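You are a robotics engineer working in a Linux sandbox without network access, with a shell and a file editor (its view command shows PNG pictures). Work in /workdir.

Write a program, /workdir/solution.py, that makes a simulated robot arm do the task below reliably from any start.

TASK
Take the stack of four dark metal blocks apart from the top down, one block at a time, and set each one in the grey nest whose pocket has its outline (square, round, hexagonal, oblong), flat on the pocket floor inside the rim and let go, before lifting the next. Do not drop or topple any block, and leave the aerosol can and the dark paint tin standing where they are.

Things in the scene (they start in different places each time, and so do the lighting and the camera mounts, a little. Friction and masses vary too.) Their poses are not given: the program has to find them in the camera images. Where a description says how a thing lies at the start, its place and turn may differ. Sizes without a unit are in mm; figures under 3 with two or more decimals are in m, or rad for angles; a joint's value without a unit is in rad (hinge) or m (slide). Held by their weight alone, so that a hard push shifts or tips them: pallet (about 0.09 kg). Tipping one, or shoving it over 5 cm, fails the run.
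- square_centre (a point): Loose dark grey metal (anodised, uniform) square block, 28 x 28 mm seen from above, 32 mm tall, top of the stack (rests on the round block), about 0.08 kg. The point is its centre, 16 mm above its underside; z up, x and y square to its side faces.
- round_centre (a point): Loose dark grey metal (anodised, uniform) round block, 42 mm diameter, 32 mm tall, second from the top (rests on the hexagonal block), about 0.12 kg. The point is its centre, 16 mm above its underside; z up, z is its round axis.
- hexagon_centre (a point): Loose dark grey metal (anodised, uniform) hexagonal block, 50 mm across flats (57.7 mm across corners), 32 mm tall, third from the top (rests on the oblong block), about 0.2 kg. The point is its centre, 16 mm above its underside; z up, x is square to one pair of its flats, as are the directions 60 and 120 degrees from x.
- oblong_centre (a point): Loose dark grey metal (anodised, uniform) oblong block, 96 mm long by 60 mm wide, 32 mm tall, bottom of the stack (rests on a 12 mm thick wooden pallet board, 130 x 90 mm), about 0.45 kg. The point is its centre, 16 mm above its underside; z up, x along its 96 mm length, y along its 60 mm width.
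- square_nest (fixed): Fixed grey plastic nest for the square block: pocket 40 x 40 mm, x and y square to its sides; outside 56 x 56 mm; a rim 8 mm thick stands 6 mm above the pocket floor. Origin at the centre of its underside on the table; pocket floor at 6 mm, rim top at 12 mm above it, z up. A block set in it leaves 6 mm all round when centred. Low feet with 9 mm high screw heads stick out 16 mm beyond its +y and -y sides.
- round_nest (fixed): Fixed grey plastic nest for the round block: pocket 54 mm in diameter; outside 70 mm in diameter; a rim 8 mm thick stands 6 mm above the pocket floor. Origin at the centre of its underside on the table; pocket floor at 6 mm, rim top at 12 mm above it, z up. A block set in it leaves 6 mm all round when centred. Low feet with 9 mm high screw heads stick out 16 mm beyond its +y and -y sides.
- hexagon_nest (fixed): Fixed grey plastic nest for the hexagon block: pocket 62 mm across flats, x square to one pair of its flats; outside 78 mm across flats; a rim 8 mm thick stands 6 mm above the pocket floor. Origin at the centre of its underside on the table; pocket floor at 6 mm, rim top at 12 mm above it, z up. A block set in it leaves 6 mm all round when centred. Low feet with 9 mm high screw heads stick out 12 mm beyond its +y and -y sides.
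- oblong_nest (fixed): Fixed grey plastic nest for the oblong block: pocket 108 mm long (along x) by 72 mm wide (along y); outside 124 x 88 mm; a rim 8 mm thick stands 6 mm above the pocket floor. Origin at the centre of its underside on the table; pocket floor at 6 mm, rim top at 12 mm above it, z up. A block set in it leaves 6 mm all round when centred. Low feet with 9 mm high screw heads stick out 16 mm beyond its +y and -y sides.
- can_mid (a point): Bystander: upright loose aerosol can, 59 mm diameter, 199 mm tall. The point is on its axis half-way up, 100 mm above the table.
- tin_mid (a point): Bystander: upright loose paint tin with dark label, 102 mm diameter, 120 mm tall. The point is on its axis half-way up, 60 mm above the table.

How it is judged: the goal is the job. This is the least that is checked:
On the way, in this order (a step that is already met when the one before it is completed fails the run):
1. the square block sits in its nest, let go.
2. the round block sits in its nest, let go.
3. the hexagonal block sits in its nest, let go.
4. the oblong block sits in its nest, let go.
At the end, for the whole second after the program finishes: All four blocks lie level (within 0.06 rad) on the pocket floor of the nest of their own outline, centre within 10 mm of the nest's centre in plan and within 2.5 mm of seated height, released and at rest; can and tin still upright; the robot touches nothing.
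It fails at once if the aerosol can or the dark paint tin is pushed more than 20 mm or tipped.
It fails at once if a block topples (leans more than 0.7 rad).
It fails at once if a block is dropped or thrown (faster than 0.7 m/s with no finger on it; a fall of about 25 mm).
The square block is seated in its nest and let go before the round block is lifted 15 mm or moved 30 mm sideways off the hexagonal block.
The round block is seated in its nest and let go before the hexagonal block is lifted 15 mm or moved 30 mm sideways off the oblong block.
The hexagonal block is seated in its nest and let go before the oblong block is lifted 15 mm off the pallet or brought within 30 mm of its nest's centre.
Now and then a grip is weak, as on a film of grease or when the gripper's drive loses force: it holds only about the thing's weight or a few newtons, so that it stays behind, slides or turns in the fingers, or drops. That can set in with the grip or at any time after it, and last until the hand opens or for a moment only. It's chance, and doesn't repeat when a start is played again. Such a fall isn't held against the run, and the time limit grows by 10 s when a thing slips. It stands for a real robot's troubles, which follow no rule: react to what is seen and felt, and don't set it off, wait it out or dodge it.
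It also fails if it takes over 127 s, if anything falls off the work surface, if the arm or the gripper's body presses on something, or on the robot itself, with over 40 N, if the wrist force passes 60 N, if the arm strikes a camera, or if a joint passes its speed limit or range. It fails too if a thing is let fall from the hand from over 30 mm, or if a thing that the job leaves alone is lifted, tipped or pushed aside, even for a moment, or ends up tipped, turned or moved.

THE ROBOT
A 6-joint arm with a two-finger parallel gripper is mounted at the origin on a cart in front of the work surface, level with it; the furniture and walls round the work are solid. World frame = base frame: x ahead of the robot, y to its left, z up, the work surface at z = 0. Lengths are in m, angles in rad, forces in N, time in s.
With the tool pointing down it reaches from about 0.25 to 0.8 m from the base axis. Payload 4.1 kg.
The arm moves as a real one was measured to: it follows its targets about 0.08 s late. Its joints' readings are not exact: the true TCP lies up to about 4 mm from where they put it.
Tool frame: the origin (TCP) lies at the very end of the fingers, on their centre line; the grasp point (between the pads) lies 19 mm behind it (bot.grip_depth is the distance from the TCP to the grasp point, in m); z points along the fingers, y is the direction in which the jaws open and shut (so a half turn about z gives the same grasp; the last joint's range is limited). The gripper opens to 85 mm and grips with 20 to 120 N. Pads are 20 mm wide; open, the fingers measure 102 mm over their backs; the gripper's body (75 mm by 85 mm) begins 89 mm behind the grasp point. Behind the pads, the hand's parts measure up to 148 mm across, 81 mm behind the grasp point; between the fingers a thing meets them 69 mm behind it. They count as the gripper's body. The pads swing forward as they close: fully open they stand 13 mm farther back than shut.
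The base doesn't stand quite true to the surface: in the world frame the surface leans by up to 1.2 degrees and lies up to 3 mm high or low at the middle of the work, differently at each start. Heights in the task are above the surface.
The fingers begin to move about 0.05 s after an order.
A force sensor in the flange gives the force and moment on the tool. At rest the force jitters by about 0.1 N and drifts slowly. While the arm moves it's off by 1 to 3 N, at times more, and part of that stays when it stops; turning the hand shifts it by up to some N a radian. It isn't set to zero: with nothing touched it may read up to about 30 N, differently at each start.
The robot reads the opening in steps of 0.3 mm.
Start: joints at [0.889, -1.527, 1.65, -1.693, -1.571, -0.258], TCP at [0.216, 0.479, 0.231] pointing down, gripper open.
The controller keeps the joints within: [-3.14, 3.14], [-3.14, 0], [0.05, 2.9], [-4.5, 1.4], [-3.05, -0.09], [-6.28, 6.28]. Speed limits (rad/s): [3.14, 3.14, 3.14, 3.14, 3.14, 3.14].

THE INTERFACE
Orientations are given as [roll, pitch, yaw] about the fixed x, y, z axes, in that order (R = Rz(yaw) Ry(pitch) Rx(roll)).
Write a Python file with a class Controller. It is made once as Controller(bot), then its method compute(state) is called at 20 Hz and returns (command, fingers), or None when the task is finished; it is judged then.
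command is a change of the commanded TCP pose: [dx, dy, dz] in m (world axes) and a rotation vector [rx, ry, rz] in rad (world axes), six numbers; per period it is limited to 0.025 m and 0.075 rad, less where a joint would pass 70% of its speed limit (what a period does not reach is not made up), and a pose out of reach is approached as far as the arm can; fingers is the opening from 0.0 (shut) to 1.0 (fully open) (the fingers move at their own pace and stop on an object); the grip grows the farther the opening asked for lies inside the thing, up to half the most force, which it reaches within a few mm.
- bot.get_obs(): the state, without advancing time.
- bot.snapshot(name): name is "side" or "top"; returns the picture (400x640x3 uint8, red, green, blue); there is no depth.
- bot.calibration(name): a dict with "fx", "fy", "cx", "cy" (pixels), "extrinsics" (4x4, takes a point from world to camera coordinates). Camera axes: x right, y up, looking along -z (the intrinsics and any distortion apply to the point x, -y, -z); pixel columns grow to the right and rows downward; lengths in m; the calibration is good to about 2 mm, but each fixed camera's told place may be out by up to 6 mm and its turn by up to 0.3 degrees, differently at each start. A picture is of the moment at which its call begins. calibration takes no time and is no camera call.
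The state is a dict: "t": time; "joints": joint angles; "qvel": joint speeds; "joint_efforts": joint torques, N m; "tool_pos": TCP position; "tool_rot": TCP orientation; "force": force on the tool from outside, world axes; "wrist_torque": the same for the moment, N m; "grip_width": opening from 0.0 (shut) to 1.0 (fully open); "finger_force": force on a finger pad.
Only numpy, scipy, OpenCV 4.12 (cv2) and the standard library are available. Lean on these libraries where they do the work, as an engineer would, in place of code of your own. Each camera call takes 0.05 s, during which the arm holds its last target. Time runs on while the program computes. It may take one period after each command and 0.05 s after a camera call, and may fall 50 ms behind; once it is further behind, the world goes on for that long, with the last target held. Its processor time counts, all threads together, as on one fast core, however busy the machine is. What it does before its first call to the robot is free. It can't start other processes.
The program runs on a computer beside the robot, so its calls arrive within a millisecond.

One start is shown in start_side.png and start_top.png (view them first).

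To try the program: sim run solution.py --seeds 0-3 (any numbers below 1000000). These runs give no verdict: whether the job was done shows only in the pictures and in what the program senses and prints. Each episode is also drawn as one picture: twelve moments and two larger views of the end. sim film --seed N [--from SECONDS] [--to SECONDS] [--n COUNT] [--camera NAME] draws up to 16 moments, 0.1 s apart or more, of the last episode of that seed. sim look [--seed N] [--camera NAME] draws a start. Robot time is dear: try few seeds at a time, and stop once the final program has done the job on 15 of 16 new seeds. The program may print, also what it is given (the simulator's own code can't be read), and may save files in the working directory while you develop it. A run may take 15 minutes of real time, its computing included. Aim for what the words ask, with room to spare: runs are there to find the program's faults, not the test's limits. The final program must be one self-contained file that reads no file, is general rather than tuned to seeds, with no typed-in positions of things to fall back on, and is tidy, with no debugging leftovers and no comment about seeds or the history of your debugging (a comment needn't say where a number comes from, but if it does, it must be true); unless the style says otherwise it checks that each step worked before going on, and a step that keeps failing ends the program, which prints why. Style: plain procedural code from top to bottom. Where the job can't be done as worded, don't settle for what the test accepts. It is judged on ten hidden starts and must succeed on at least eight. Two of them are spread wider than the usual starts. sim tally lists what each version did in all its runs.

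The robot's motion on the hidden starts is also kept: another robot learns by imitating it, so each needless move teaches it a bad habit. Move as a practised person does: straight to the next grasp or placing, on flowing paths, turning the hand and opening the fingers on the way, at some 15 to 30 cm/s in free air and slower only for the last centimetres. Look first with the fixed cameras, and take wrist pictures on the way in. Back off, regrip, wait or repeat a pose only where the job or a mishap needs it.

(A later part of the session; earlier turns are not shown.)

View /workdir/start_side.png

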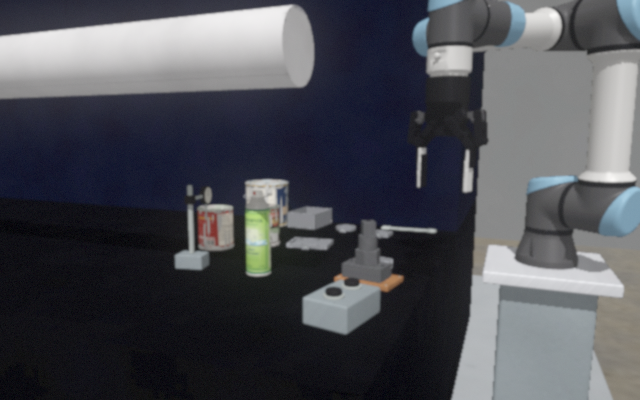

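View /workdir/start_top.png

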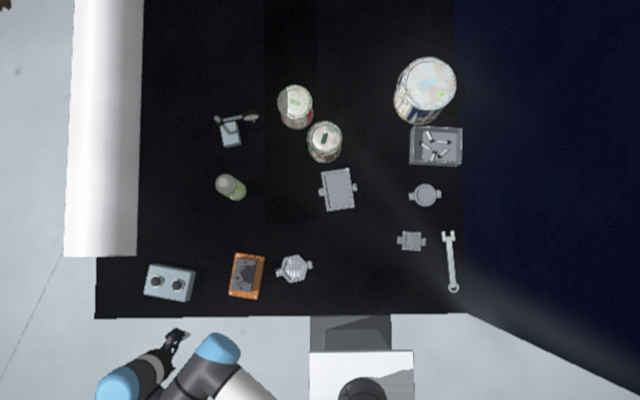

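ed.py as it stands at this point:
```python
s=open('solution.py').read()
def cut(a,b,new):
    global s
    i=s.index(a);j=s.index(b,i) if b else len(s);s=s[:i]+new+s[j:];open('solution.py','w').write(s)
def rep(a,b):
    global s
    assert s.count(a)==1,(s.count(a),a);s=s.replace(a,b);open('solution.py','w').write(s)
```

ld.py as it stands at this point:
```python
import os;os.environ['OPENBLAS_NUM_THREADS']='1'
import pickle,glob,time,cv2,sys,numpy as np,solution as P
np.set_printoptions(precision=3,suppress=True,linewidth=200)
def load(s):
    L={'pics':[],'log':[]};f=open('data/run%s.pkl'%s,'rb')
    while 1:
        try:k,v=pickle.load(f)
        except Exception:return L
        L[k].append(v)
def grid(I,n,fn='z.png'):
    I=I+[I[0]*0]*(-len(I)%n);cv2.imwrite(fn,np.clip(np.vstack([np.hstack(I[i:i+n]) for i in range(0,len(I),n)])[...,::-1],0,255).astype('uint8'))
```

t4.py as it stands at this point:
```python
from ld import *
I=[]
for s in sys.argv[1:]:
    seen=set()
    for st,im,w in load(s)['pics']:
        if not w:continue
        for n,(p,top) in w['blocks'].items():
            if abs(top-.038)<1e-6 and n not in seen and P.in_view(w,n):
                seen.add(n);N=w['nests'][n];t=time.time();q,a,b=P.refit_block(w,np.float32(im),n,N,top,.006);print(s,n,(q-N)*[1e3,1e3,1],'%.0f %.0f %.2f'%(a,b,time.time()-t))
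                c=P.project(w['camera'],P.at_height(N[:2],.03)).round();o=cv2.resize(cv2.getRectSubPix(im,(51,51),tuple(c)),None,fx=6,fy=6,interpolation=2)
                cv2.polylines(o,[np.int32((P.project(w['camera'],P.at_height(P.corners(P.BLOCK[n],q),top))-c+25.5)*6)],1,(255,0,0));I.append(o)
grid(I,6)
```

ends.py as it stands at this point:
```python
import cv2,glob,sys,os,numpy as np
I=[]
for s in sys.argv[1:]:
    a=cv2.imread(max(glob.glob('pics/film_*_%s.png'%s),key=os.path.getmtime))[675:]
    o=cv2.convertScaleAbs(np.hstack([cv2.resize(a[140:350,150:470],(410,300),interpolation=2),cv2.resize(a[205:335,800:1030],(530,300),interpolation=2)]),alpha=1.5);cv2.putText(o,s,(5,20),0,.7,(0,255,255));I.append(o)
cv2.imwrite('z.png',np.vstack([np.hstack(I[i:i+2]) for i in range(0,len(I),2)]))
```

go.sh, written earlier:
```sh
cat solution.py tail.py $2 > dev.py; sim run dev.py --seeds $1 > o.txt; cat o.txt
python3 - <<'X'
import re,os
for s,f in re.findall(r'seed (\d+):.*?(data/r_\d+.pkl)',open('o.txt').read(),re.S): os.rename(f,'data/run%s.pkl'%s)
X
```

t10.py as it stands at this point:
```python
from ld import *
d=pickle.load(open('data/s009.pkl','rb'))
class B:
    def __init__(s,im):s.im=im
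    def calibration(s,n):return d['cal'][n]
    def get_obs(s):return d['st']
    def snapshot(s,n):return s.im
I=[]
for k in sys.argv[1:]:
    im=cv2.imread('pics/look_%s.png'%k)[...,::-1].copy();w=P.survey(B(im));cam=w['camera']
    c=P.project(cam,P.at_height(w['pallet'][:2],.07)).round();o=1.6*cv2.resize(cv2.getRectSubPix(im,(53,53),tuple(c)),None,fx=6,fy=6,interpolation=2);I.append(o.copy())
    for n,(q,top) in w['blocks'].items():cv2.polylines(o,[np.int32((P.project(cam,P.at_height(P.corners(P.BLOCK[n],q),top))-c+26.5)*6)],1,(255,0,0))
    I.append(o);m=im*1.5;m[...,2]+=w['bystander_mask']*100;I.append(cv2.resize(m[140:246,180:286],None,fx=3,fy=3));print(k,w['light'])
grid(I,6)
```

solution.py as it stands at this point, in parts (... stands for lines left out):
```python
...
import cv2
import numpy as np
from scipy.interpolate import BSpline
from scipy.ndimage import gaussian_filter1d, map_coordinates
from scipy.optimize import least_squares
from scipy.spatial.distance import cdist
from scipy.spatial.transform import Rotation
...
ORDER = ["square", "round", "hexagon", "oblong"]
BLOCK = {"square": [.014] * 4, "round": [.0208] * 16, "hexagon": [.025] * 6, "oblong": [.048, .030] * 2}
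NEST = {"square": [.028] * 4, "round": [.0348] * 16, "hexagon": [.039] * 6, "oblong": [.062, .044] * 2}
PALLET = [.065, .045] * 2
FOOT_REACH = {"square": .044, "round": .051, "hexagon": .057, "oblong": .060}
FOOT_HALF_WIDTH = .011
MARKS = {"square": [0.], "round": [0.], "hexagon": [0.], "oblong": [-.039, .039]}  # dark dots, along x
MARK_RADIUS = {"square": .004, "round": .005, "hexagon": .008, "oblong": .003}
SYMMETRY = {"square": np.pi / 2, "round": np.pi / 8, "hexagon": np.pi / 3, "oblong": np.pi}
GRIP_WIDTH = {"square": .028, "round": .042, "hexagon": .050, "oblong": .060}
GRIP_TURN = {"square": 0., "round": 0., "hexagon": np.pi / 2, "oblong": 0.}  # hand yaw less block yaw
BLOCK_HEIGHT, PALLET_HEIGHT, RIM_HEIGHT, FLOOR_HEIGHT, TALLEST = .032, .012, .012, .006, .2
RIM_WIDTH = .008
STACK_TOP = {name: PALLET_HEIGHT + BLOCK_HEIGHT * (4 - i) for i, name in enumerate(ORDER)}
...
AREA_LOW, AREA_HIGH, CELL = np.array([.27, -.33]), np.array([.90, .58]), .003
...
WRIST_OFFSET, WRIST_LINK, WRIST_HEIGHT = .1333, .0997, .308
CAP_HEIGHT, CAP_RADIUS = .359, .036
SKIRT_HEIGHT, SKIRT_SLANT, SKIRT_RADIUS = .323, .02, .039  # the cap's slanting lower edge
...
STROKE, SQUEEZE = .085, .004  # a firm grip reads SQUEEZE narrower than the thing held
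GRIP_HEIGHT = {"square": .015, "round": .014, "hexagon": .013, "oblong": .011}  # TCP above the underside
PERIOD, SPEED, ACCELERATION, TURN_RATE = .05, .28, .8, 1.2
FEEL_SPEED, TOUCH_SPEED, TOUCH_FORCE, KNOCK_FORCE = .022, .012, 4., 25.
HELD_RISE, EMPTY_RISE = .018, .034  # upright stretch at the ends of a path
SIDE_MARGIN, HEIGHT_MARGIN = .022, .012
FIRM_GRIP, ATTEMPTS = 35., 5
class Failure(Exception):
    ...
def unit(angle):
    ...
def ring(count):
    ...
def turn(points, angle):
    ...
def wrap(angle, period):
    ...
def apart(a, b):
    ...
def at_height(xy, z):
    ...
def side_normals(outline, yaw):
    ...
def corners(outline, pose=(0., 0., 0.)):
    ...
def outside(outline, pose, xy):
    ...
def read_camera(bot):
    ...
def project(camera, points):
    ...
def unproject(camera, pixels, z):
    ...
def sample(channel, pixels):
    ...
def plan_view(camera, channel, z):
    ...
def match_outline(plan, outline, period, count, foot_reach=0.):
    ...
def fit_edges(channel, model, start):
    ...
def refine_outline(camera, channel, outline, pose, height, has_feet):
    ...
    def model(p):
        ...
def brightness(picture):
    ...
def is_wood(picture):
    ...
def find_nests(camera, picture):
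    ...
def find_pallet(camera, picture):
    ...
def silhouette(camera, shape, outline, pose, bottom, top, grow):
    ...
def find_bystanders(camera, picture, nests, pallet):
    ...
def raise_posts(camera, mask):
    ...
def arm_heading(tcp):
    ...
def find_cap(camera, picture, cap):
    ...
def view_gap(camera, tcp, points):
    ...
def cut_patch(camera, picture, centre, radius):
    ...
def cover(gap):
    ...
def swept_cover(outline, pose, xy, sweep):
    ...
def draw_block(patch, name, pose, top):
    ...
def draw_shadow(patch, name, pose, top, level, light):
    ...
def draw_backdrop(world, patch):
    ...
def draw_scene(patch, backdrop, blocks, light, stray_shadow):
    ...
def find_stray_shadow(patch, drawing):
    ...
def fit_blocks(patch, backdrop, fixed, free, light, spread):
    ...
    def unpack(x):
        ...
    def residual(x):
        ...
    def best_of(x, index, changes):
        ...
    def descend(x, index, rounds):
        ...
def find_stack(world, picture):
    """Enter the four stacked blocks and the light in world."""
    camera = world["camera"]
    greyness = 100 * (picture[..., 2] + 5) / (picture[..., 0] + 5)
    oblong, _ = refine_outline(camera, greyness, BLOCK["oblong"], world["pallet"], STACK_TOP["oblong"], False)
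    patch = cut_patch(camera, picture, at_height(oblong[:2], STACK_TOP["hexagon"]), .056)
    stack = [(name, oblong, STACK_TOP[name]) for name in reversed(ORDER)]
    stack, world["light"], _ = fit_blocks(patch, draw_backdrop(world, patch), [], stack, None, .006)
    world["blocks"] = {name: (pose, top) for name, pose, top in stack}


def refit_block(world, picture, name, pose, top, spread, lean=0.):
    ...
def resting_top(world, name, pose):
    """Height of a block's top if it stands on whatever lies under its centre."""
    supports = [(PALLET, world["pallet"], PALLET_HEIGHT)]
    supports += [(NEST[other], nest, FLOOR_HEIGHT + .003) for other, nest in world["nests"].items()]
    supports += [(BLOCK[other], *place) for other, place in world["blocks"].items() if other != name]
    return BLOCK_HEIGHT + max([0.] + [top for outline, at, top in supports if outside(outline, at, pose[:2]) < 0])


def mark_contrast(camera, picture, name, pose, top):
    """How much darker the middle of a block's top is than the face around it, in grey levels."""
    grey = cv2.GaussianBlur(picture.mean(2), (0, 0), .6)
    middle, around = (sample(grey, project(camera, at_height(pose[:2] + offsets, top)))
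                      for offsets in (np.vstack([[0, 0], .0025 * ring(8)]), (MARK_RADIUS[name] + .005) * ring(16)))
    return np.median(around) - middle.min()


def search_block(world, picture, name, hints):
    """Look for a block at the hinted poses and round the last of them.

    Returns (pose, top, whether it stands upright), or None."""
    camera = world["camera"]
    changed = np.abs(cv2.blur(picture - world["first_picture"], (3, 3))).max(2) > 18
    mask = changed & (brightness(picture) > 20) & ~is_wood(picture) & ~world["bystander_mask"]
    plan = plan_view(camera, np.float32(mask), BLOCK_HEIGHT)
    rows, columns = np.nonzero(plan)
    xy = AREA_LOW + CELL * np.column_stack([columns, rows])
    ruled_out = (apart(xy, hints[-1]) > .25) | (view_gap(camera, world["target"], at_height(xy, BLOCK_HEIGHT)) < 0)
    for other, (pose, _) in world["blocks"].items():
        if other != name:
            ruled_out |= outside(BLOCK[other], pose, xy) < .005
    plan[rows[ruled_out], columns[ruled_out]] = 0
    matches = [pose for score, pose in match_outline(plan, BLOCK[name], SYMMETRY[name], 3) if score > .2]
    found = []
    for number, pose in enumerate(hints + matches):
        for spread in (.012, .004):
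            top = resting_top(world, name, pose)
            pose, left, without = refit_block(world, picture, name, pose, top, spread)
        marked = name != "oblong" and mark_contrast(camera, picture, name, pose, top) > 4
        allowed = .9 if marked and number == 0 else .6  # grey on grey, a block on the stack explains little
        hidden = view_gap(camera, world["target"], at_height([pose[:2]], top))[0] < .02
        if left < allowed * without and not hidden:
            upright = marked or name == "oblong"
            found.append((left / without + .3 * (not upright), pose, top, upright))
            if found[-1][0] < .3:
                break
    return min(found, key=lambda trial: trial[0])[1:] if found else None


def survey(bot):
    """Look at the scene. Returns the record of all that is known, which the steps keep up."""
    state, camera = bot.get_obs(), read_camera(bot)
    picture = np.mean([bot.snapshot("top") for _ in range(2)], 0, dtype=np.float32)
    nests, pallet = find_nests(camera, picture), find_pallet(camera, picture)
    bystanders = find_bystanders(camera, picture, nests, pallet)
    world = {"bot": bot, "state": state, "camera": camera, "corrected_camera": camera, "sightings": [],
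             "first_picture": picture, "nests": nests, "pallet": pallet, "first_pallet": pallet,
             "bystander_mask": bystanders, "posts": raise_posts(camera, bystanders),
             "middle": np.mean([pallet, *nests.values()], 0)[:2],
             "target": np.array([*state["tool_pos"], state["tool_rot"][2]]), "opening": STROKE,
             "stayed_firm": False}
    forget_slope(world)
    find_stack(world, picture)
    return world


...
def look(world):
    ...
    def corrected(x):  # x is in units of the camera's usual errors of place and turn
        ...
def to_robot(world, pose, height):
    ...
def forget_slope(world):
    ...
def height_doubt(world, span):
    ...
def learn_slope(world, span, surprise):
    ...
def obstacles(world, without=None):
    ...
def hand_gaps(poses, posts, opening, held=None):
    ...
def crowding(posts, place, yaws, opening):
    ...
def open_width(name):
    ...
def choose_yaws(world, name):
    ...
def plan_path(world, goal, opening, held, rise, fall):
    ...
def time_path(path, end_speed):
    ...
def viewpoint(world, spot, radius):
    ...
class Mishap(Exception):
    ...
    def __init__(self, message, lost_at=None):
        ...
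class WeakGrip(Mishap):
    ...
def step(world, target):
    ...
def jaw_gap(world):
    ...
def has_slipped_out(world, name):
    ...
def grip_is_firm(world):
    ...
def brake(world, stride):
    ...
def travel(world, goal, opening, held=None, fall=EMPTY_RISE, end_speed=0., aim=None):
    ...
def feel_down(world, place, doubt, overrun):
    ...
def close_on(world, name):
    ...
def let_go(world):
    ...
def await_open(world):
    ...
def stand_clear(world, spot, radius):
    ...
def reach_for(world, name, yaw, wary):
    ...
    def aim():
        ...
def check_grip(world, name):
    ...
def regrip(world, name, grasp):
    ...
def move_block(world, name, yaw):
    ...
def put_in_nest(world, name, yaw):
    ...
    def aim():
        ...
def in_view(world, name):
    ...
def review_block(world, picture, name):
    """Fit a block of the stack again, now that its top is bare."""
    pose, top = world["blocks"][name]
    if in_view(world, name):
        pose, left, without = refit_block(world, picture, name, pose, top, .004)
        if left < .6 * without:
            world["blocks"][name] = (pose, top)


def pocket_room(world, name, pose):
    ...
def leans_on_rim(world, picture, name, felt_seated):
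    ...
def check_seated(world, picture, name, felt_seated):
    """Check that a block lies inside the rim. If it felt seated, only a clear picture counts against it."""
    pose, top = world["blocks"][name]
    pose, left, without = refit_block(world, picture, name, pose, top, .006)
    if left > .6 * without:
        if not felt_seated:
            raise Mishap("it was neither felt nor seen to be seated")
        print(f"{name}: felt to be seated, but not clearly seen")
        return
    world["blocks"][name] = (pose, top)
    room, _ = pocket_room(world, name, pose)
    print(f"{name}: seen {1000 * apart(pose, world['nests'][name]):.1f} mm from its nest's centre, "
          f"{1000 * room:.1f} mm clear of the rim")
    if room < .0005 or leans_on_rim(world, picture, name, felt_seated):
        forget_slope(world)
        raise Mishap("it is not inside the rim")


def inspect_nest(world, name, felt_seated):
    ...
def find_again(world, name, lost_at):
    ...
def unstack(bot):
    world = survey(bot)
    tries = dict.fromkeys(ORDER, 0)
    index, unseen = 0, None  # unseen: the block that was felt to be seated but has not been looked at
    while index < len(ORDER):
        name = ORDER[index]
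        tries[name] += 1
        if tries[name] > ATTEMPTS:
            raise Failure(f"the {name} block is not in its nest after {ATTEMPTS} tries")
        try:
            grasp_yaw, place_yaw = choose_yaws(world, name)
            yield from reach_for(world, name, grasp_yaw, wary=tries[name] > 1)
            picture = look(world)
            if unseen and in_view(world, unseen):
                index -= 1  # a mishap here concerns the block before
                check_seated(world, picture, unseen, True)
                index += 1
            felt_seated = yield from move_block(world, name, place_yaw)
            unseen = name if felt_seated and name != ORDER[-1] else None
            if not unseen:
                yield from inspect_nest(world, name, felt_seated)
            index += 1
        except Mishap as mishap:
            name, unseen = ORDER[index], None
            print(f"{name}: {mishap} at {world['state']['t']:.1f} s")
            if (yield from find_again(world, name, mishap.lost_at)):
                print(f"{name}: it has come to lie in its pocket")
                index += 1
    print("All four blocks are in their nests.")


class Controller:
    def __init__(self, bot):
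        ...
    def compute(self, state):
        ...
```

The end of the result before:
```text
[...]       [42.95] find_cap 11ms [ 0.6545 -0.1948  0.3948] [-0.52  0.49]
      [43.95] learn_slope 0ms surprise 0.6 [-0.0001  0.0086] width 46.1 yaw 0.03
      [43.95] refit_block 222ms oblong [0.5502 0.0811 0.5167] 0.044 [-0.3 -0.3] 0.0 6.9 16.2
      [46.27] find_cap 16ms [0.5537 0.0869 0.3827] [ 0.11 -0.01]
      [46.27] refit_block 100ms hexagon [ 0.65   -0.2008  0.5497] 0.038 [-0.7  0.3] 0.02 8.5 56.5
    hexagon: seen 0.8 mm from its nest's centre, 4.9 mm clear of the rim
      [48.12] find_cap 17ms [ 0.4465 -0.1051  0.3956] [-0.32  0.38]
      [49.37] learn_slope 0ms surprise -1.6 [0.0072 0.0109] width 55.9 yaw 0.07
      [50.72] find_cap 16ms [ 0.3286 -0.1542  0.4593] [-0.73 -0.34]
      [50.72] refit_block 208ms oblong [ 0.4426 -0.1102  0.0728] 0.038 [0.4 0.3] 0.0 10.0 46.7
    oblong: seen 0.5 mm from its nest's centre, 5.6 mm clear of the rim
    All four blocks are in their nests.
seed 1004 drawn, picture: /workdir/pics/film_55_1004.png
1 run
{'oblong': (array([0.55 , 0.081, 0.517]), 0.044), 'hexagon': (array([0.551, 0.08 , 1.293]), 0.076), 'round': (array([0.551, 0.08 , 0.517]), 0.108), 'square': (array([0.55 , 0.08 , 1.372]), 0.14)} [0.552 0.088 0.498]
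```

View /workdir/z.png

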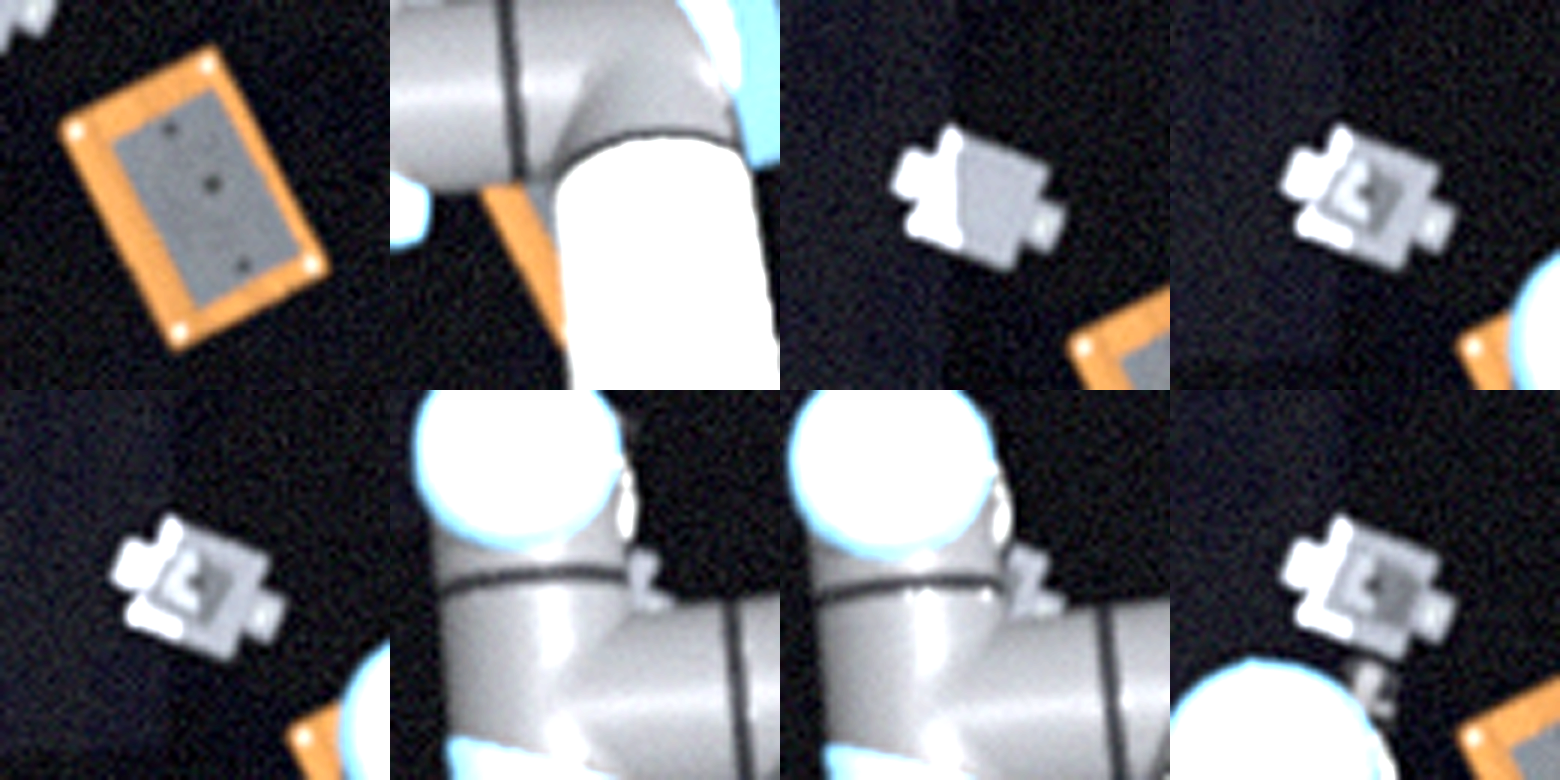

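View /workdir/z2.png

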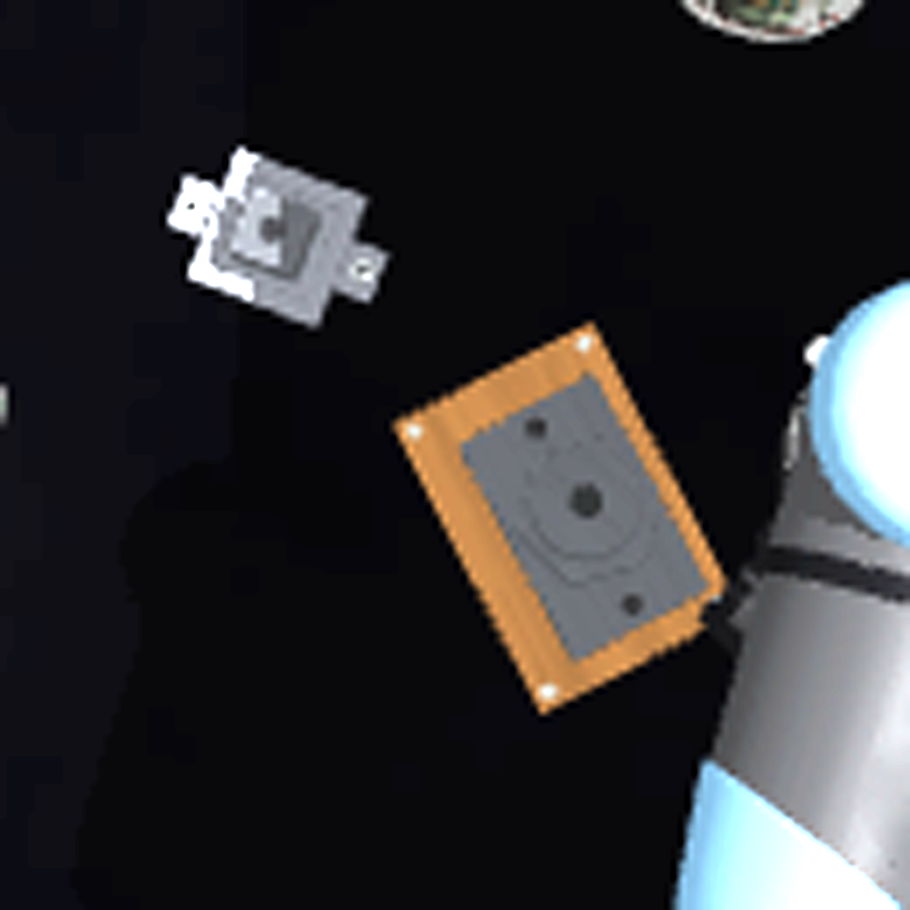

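```bash
cd /workdir; python3 - <<'E'
from ed import *
cut("def mark_contrast","def search_block",'''def check_mark(camera, picture, name, pose, top):
    """Check a fitted pose against the dark dot in the middle of the block's top, which shadows do not shift.

    Returns the pose, moved onto the dot if it missed it, and whether there is a dot."""
    if name == "oblong":
        return pose, False
    grey = cv2.GaussianBlur(picture, (0, 0), .6).mean(2)
    offsets = np.vstack([[0, 0]] + [radius * ring(20) for radius in np.arange(.001, .0115, .001)])

    def shade(xy):
        return sample(grey, project(camera, at_height(pose[:2] + xy, top)))

    around = shade(offsets[:, None] + (MARK_RADIUS[name] + .004) * ring(16))
    contrast = (around[:, :8] + around[:, 8:]).min(1) / 2 - shade(offsets)  # nil along an edge or a line
    if contrast[np.linalg.norm(offsets, axis=1) < .0025].max() > 4:
        return pose, True
    if contrast.max() > 4:
        return pose + np.r_[offsets[contrast.argmax()], 0], True
    return pose, False


''')
rep('''        marked = name != "oblong" and mark_contrast(camera, picture, name, pose, top) > 4''','''        pose, marked = check_mark(camera, picture, name, pose, top)''')
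rep('''        if left < .6 * without:
            world["blocks"][name] = (pose, top)''','''        pose, _ = check_mark(world["camera"], picture, name, pose, top)
        if left < .6 * without:
            world["blocks"][name] = (pose, top)''')
rep('''    if left > .6 * without:
        if not felt''','''    pose, marked = check_mark(world["camera"], picture, name, pose, top)
    if left > .6 * without or not (marked or name == "oblong"):
        if not felt''')
rep('''    bystanders = find_bystanders''','''    if np.median(sample(picture.mean(2), project(camera, at_height(pallet[:2] + .015 * ring(16), .05)))) < 75:
        more = np.mean([bot.snapshot("top") for _ in range(6)], 0, dtype=np.float32)
        picture = (picture + 3 * more) / 4  # in the shade the blocks' edges are as faint as the noise
    bystanders = find_bystanders''')
E
cat > t12.py <<'E'
from ld import *
n0=0
for s in [0,1,2,3,4,5,6,7,8,9,11,13,15,1004]:
    for st,im,w in load(s)['pics']:
        if not w:continue
        for n,(p,top) in list(w['blocks'].items()):
            if n!='oblong' and abs(top-.038)<1e-6 and P.in_view(w,n):
                im=np.float32(im);N=w['nests'][n];q,a,b=P.refit_block(w,im,n,N,top,.006);r,m=P.check_mark(w['camera'],im,n,q,top);n0+=1
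                if not m or P.apart(q,r)>0:print(s,'%.0f'%st['t'],n,m,'%.2f'%(a/b),(q-N)[:2]*1e3,(r-N)[:2]*1e3)
print(n0)
d=pickle.load(open('data/s009.pkl','rb'))
class B:
    def calibration(s,n):return d['cal'][n]
cam=P.read_camera(B());R=[]
for k in range(1,81):
  for f in glob.glob('pics/look_%d.png'%(k+13)):
    im=np.float32(cv2.imread(f)[...,::-1]);p=P.find_pallet(cam,im);R.append((int(np.percentile(P.sample(im.mean(2),P.project(cam,P.at_height(p[:2]+.015*P.ring(16),.05))),80)),499+k))
print(len(R),sorted(R)[:12])
E
python3 t12.py
```

```text
9 19 round True 0.24 [ 1.592 -0.087] [12.592 -0.087]
9 22 round False 0.24 [ 0.591 -0.311] [ 0.591 -0.311]
9 25 round True 0.24 [ 1.595 -0.031] [12.595 -0.031]
9 26 round False 0.24 [ 0.598 -0.303] [ 0.598 -0.303]
9 29 round True 0.24 [ 1.594 -0.061] [12.594 -0.061]
9 31 round False 0.24 [ 0.596 -0.343] [ 0.596 -0.343]
9 33 round True 0.23 [ 1.599 -0.038] [12.599 -0.038]
Traceback (most recent call last):
  File "/workdir/t12.py", line 8, in <module>
    im=np.float32(im);N=w['nests'][n];q,a,b=P.refit_block(w,im,n,N,top,.006);r,m=P.check_mark(w['camera'],im,n,q,top);n0+=1
                                            ~~~~~~~~~~~~~^^^^^^^^^^^^^^^^^^^
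  File "/workdir/solution.py", line 490, in refit_block
    backdrop = draw_backdrop(world, patch)
  File "/workdir/solution.py", line 391, in draw_backdrop
    first = sample(world["first_picture"][..., 1], patch["pixels"]) / 255
                   ~~~~~^^^^^^^^^^^^^^^^^
KeyError: 'first_picture'
```

```bash
cd /workdir; python3 - <<'E'
from ed import *
rep('''    if contrast.max() > 4:
        return pose + np.r_[offsets[contrast.argmax()], 0], True''','''    peak = offsets[contrast.argmax()]
    if contrast.max() > 4 and np.linalg.norm(peak) < .0105:
        return pose + np.r_[peak, 0], True''')
E
sed -i "s/        if not w:continue/        if not w:first=np.float32(im);continue\n        w.setdefault('first_picture',first)/" t12.py; python3 t12.py
```

```text
9 19 round False 0.24 [ 1.592 -0.087] [ 1.592 -0.087]
9 22 round False 0.24 [ 0.591 -0.311] [ 0.591 -0.311]
9 25 round False 0.24 [ 1.595 -0.031] [ 1.595 -0.031]
9 26 round False 0.24 [ 0.598 -0.303] [ 0.598 -0.303]
9 29 round False 0.24 [ 1.594 -0.061] [ 1.594 -0.061]
9 31 round False 0.24 [ 0.596 -0.343] [ 0.596 -0.343]
9 33 round False 0.23 [ 1.599 -0.038] [ 1.599 -0.038]
1004 8 square False 0.42 [-0.765  9.873] [-0.765  9.873]
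1004 9 square False 0.43 [-0.764  9.195] [-0.764  9.195]
1004 17 square True 0.44 [-1.38   5.989] [-1.38  -4.011]
1004 17 square True 0.45 [-1.373  6.28 ] [-1.373 -3.72 ]
1004 24 square True 0.43 [-2.525  6.816] [-0.053 -0.792]
1004 24 square True 0.44 [-2.337  6.947] [ 0.135 -0.661]
1004 31 square True 0.47 [-2.413  4.697] [-2.413 -5.303]
1004 33 square True 0.47 [-2.344  4.817] [-2.344 -5.183]
1004 36 square True 0.48 [-2.7    4.231] [-2.7   -4.769]
1004 39 square True 0.45 [-2.405  4.589] [-2.405 -5.411]
1004 43 square True 0.46 [-2.312  4.803] [-2.312 -5.197]
1004 46 square True 0.47 [-2.497  4.512] [-2.497 -5.488]
1004 48 square True 0.47 [-2.491  4.586] [-2.491 -4.414]
1004 51 square True 0.47 [-2.327  4.786] [-2.327 -5.214]
213
80 [(55, 577), (56, 510), (56, 537), (56, 561), (65, 542), (66, 529), (70, 579), (74, 528), (84, 560), (87, 558), (88, 505), (88, 578)]
```

```bash
cd /workdir; python3 - <<'E'
from ed import *
rep('''    pose, marked = check_mark(world["camera"], picture, name, pose, top)
    if left > .6 * without or not (marked or name == "oblong"):''','''    on_mark, marked = check_mark(world["camera"], picture, name, pose, top)
    if left > .6 * without or apart(on_mark, pose) > .003 or not (marked or name == "oblong"):''')
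E
for s in 1004 577 510 537 561 549; do bash go.sh $s | grep -v "find_cap\|refit\|data/\|drawn\|1 run\|survey"; done
```

```text
seed 1004: ran (25.69 s, 0.84 s of it while the program computed)
  peaks (forces smoothed over 0.04 s; joint_speed as a share of its limit): {'wrist_N': 17.34, 'joint_speed': 0.2}
  printed:
      [6.62] learn_slope 0ms surprise 2.5 [0.008  0.0091] width 23.8 yaw 1.22
    square: felt to be seated, but not clearly seen
      [12.03] learn_slope 0ms surprise 0.8 [0.0063 0.0111] width 37.3 yaw 0.83
    round: seen 2.3 mm from its nest's centre, 3.7 mm clear of the rim
      [17.68] learn_slope 0ms surprise 0.4 [0.007  0.0107] width 46.1 yaw 0.03
    hexagon: seen 0.6 mm from its nest's centre, 5.2 mm clear of the rim
      [22.88] learn_slope 0ms surprise -0.4 [0.008 0.011] width 55.9 yaw 0.07
    oblong: seen 0.5 mm from its nest's centre, 5.5 mm clear of the rim
    All four blocks are in their nests.
seed 577: ran (36.59 s, 2.19 s of it while the program computed)
  peaks (forces smoothed over 0.04 s; joint_speed as a share of its limit): {'wrist_N': 28.88, 'joint_speed': 0.23}
  printed:
      [8.53] learn_slope 0ms surprise -2.4 [-0.004  -0.0058] width 24.1 yaw -0.34
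    square: seen 1.9 mm from its nest's centre, 3.5 mm clear of the rim
      [14.99] learn_slope 0ms surprise 6.8 [-0.0171  0.0048] width 37.3 yaw -0.34
    round: seen 1.0 mm from its nest's centre, 5.1 mm clear of the rim
      [21.59] learn_slope 0ms surprise 0.4 [-0.0171  0.0051] width 46.1 yaw -0.18
    hexagon: seen 1.1 mm from its nest's centre, 4.5 mm clear of the rim
      [26.75] learn_slope 0ms surprise 1.6 [-0.0133  0.005 ] width 55.9 yaw -0.24
    oblong: seen 8.1 mm from its nest's centre, -2.8 mm clear of the rim
    oblong: it is not inside the rim at 28.1 s
    oblong: seen 3.0 mm from its nest's centre, 3.8 mm clear of the rim
    All four blocks are in their nests.
seed 510: ran (29.67 s, 1.02 s of it while the program computed)
  peaks (forces smoothed over 0.04 s; joint_speed as a share of its limit): {'wrist_N': 26.22, 'joint_speed': 0.46}
  printed:
      [8.32] learn_slope 0ms surprise 3.4 [0.0033 0.0066] width 23.5 yaw 0.55
    square: seen 1.0 mm from its nest's centre, 5.1 mm clear of the rim
      [15.47] learn_slope 0ms surprise -2.9 [0.0112 0.0022] width 37.3 yaw 0.55
    round: seen 3.4 mm from its nest's centre, 2.6 mm clear of the rim
      [21.65] learn_slope 0ms surprise 0.2 [0.0113 0.0023] width 45.8 yaw 0.87
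    hexagon: seen 2.0 mm from its nest's centre, 4.0 mm clear of the rim
      [26.82] learn_slope 1ms surprise 0.8 [0.0124 0.0024] width 55.6 yaw 0.10
    oblong: seen 1.9 mm from its nest's centre, 4.3 mm clear of the rim
    All four blocks are in their nests.
seed 537: ran (28.51 s, 1.11 s of it while the program computed)
  peaks (forces smoothed over 0.04 s; joint_speed as a share of its limit): {'wrist_N': 15.54, 'joint_speed': 0.28}
  printed:
      [8.84] learn_slope 0ms surprise -4.7 [ 0.0095 -0.0113] width 24.3 yaw 1.21
    square: seen 5.1 mm from its nest's centre, 0.7 mm clear of the rim
      [13.97] learn_slope 0ms surprise 1.3 [ 0.0038 -0.0155] width 37.5 yaw 1.21
    round: seen 1.5 mm from its nest's centre, 4.5 mm clear of the rim
      [19.52] learn_slope 0ms surprise -1.2 [ 0.0021 -0.0181] width 46.1 yaw 0.73
    hexagon: seen 0.8 mm from its nest's centre, 4.8 mm clear of the rim
      [25.67] learn_slope 0ms surprise 0.1 [ 0.002 -0.018] width 55.9 yaw 0.20
    oblong: seen 1.5 mm from its nest's centre, 4.3 mm clear of the rim
    All four blocks are in their nests.
seed 561: ran (26.9 s, 1.2 s of it while the program computed)
  peaks (forces smoothed over 0.04 s; joint_speed as a share of its limit): {'wrist_N': 19.03, 'joint_speed': 0.39}
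  printed:
      [7.66] learn_slope 0ms surprise 2.2 [0.0052 0.0096] width 23.5 yaw 2.13
    square: seen 1.8 mm from its nest's centre, 4.1 mm clear of the rim
      [12.16] learn_slope 0ms surprise 0.5 [0.003 0.011] width 37.3 yaw 2.13
    round: seen 1.2 mm from its nest's centre, 4.8 mm clear of the rim
      [17.91] learn_slope 0ms surprise 1.6 [0.0013 0.0133] width 45.8 yaw 2.34
    hexagon: seen 1.2 mm from its nest's centre, 4.3 mm clear of the rim
      [24.07] learn_slope 0ms surprise 0.4 [0.002  0.0139] width 55.9 yaw 3.44
    oblong: seen 1.2 mm from its nest's centre, 4.6 mm clear of the rim
    All four blocks are in their nests.
seed 549: ran (26.14 s, 1.14 s of it while the program computed)
  peaks (forces smoothed over 0.04 s; joint_speed as a share of its limit): {'wrist_N': 15.19, 'joint_speed': 0.39}
  printed:
      [6.66] learn_slope 0ms surprise 1.1 [-0.0038  0.0019] width 24.1 yaw 1.40
    square: seen 3.6 mm from its nest's centre, 1.8 mm clear of the rim
      [12.29] learn_slope 0ms surprise 1.7 [-0.0059 -0.0025] width 37.5 yaw 1.40
    round: seen 1.4 mm from its nest's centre, 4.6 mm clear of the rim
      [17.49] learn_slope 0ms surprise 0.1 [-0.006  -0.0026] width 46.3 yaw 1.40
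      [23.16] learn_slope 0ms surprise 3.6 [-0.006  -0.0026] width 55.4 yaw -0.01
    oblong: seen 4.0 mm from its nest's centre, 3.0 mm clear of the rim
    All four blocks are in their nests.
```

```bash
cd /workdir; python3 - <<'E'
from ed import *
cut('    """Check a fitted pose against','    if contrast[np.linalg','''    """Check a fitted pose against the dark dots on the block's top, which shadows do not shift.

    Returns the pose, moved onto the dots if it missed them, and whether they are there."""
    grey = cv2.GaussianBlur(picture, (0, 0), .6).mean(2)
    offsets = np.vstack([[0, 0]] + [radius * ring(20) for radius in np.arange(.001, .0115, .001)])
    spots = pose[:2] + np.outer(MARKS[name], unit(pose[2]))[:, None] + offsets
    middle, around = (sample(grey, project(camera, at_height(xy, top)))
                      for xy in (spots, spots[:, :, None] + (MARK_RADIUS[name] + .004) * ring(16)))
    contrast = ((around[..., :8] + around[..., 8:]).min(2) / 2 - middle).min(0)  # nil along an edge or a line
''')
rep('''not (marked or name == "oblong"):
        if not felt''','''not marked:
        if not felt''')
rep('''                index += 1
            felt_seated''','''                index += 1
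            elif unseen:
                print(f"{unseen}: felt to be seated, but hidden by the arm")
            felt_seated''')
E
sed -i "s/n!='oblong' and/n=='oblong' and/; s/15,1004\]/15,17,18,1004,577,510,537,561,549]/; /^d=pickle/,\$d" t12.py; python3 t12.py
sed -i "s/        if not w:continue/        if not w:first=np.float32(im);continue\n        w.setdefault('first_picture',first)/" t4.py; python3 t4.py 577 537 549
```

View /workdir/z.png

```text
577 28 oblong True 0.40 [-7.16   4.319] [ 0.121 -0.971]
577 28 oblong True 0.41 [-7.368  4.27 ] [-0.087 -1.02 ]
577 35 oblong True 0.51 [-1.5    2.598] [ 5.781 -2.692]
27
577 square [-1.38   1.342  0.056] 37 133 0.09
577 round [-0.822  0.486  0.   ] 23 139 0.07
577 hexagon [-0.932  0.612  0.03 ] 49 197 0.10
577 oblong [-7.16   4.319  0.037] 32 80 0.25
537 square [ 2.344  4.557 -0.011] 46 187 0.08
537 round [-0.687 -1.345  0.   ] 14 98 0.08
537 hexagon [0.312 0.696 0.032] 45 222 0.11
537 oblong [1.497 0.299 0.006] 40 114 0.28
549 square [-0.664 -3.514  0.046] 29 160 0.10
549 round [-0.755 -1.198  0.   ] 28 95 0.09
549 hexagon [ 0.451 -0.81   0.015] 54 138 0.14
549 oblong [-3.    -2.598  0.   ] 26 58 0.25
```

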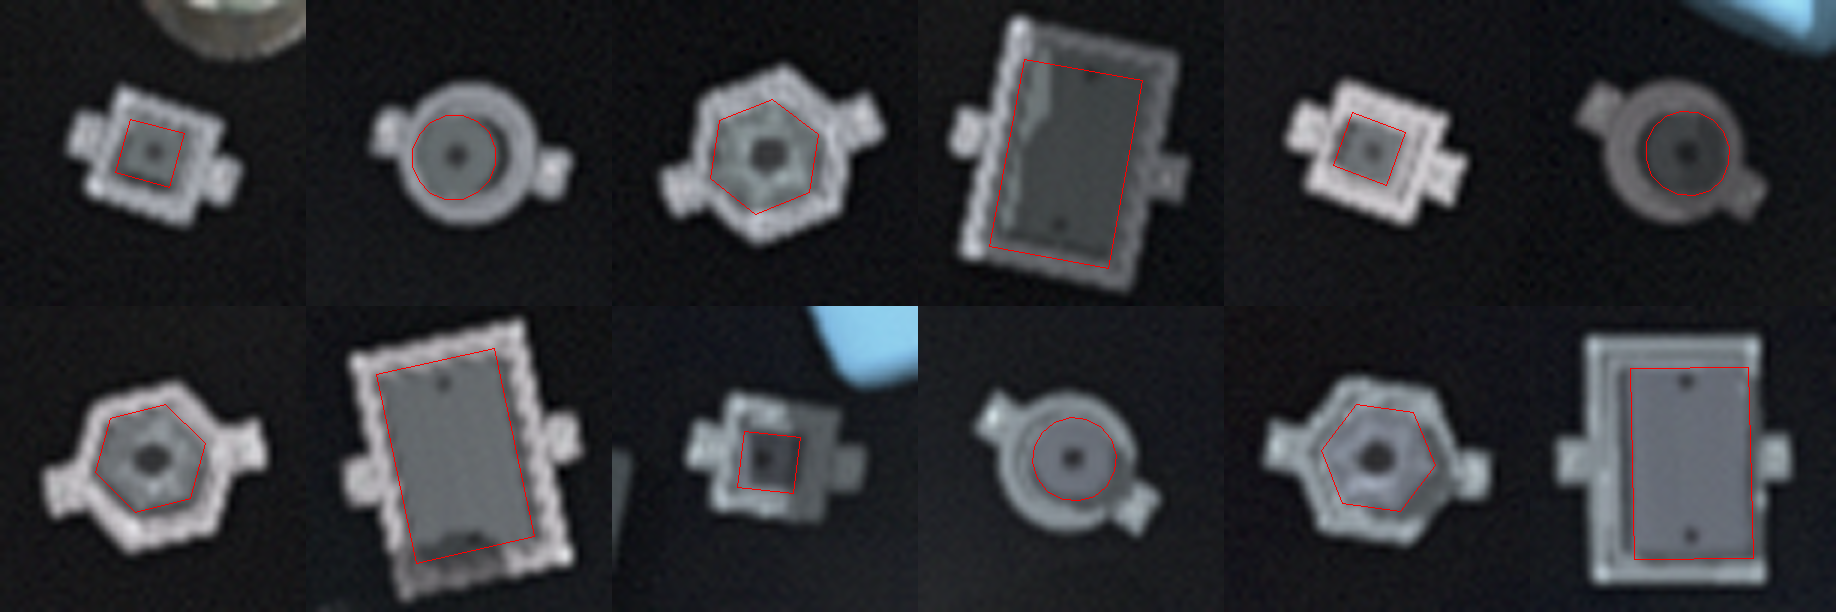

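```bash
cd /workdir; python3 - <<'E'
from ed import *
rep('''for name, pose, top in stack}
''','''for name, pose, top in stack}
    name, pose, top = stack[-1]
    world["blocks"][name] = (check_mark(camera, picture, name, pose, top)[0], top)
''')
import re,ed
for n in set(re.findall(r'^def (\w+)',ed.s,re.M)+re.findall(r'\b[A-Z][A-Z_]{3,}\b',ed.s)):
    if len(re.findall(r'\b%s\b'%n,ed.s))<2:print('unused',n)
E
grep -n "DBG\|seed\|LAST\|open(" solution.py | grep -v await_open; awk 'length>120' solution.py; sim run solution.py --seeds 2000-2007 | grep -v "drawn\|printed"; python3 ends.py $(seq 2000 2007)
```

View /workdir/z.png

```text
unused INTER_LINEAR
unused TM_CCORR
unused MORPH_ELLIPSE
unused WARP_INVERSE_MAP
unused RETR_EXTERNAL
unused BORDER_CONSTANT
unused RETR_CCOMP
seed 2000: stopped at 16.37 s: the arm or the gripper's body pressed on something with over 40 N (arm forearm on machine_1_c1) (16.37 s, 0.96 s of it while the program computed)
  peaks (forces smoothed over 0.04 s; joint_speed as a share of its limit): {'wrist_N': 16.48, 'joint_speed': 0.45}
    square: seen 0.3 mm from its nest's centre, 5.6 mm clear of the rim
    round: seen 1.9 mm from its nest's centre, 4.1 mm clear of the rim
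seed 2001: ran (26.12 s, 0.97 s of it while the program computed)
  peaks (forces smoothed over 0.04 s; joint_speed as a share of its limit): {'wrist_N': 17.93, 'joint_speed': 0.43}
    square: seen 0.8 mm from its nest's centre, 4.5 mm clear of the rim
    round: seen 0.6 mm from its nest's centre, 5.4 mm clear of the rim
    hexagon: felt to be seated, but hidden by the arm
    oblong: seen 0.3 mm from its nest's centre, 5.4 mm clear of the rim
    All four blocks are in their nests.
seed 2002: ran (29.76 s, 1.06 s of it while the program computed)
  peaks (forces smoothed over 0.04 s; joint_speed as a share of its limit): {'wrist_N': 18.72, 'joint_speed': 0.32}
    square: seen 4.3 mm from its nest's centre, 2.5 mm clear of the rim
    round: seen 3.0 mm from its nest's centre, 3.0 mm clear of the rim
    hexagon: seen 1.1 mm from its nest's centre, 4.6 mm clear of the rim
    oblong: the grip went weak at 23.3 s
    oblong: seen 1.3 mm from its nest's centre, 4.3 mm clear of the rim
    All four blocks are in their nests.
seed 2003: ran (26.77 s, 0.97 s of it while the program computed)
  peaks (forces smoothed over 0.04 s; joint_speed as a share of its limit): {'wrist_N': 13.89, 'joint_speed': 0.37}
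    square: felt to be seated, but hidden by the arm
    round: seen 2.4 mm from its nest's centre, 3.6 mm clear of the rim
    hexagon: felt to be seated, but hidden by the arm
    oblong: seen 2.1 mm from its nest's centre, 4.3 mm clear of the rim
    All four blocks are in their nests.
seed 2004: ran (26.57 s, 0.87 s of it while the program computed)
  peaks (forces smoothed over 0.04 s; joint_speed as a share of its limit): {'wrist_N': 18.38, 'joint_speed': 0.26}
    square: seen 1.1 mm from its nest's centre, 4.7 mm clear of the rim
    round: seen 1.4 mm from its nest's centre, 4.6 mm clear of the rim
    hexagon: seen 0.4 mm from its nest's centre, 5.4 mm clear of the rim
    oblong: seen 1.0 mm from its nest's centre, 4.9 mm clear of the rim
    All four blocks are in their nests.
seed 2005: ran (30.08 s, 1.03 s of it while the program computed)
  peaks (forces smoothed over 0.04 s; joint_speed as a share of its limit): {'wrist_N': 25.0, 'joint_speed': 0.31}
    square: the grip went weak at 3.7 s
    square: seen 2.4 mm from its nest's centre, 3.6 mm clear of the rim
    round: seen 0.7 mm from its nest's centre, 5.3 mm clear of the rim
    hexagon: seen 1.0 mm from its nest's centre, 5.1 mm clear of the rim
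    oblong: seen 0.9 mm from its nest's centre, 4.7 mm clear of the rim
    All four blocks are in their nests.
seed 2006: ran (31.87 s, 1.17 s of it while the program computed)
  peaks (forces smoothed over 0.04 s; joint_speed as a share of its limit): {'wrist_N': 12.81, 'joint_speed': 0.27}
    square: seen 2.2 mm from its nest's centre, 3.7 mm clear of the rim
    round: felt to be seated, but hidden by the arm
    hexagon: seen 3.5 mm from its nest's centre, 2.5 mm clear of the rim
    oblong: seen 2.2 mm from its nest's centre, 3.3 mm clear of the rim
    All four blocks are in their nests.
seed 2007: ran (28.84 s, 1.14 s of it while the program computed)
  peaks (forces smoothed over 0.04 s; joint_speed as a share of its limit): {'wrist_N': 18.75, 'joint_speed': 0.3}
    square: seen 1.6 mm from its nest's centre, 4.3 mm clear of the rim
    round: the grip went weak at 9.8 s
    round: felt to be seated, but hidden by the arm
    hexagon: the grip went weak at 16.0 s
    hexagon: seen 3.5 mm from its nest's centre, 2.4 mm clear of the rim
    oblong: seen 1.8 mm from its nest's centre, 4.0 mm clear of the rim
    All four blocks are in their nests.
8 run
```

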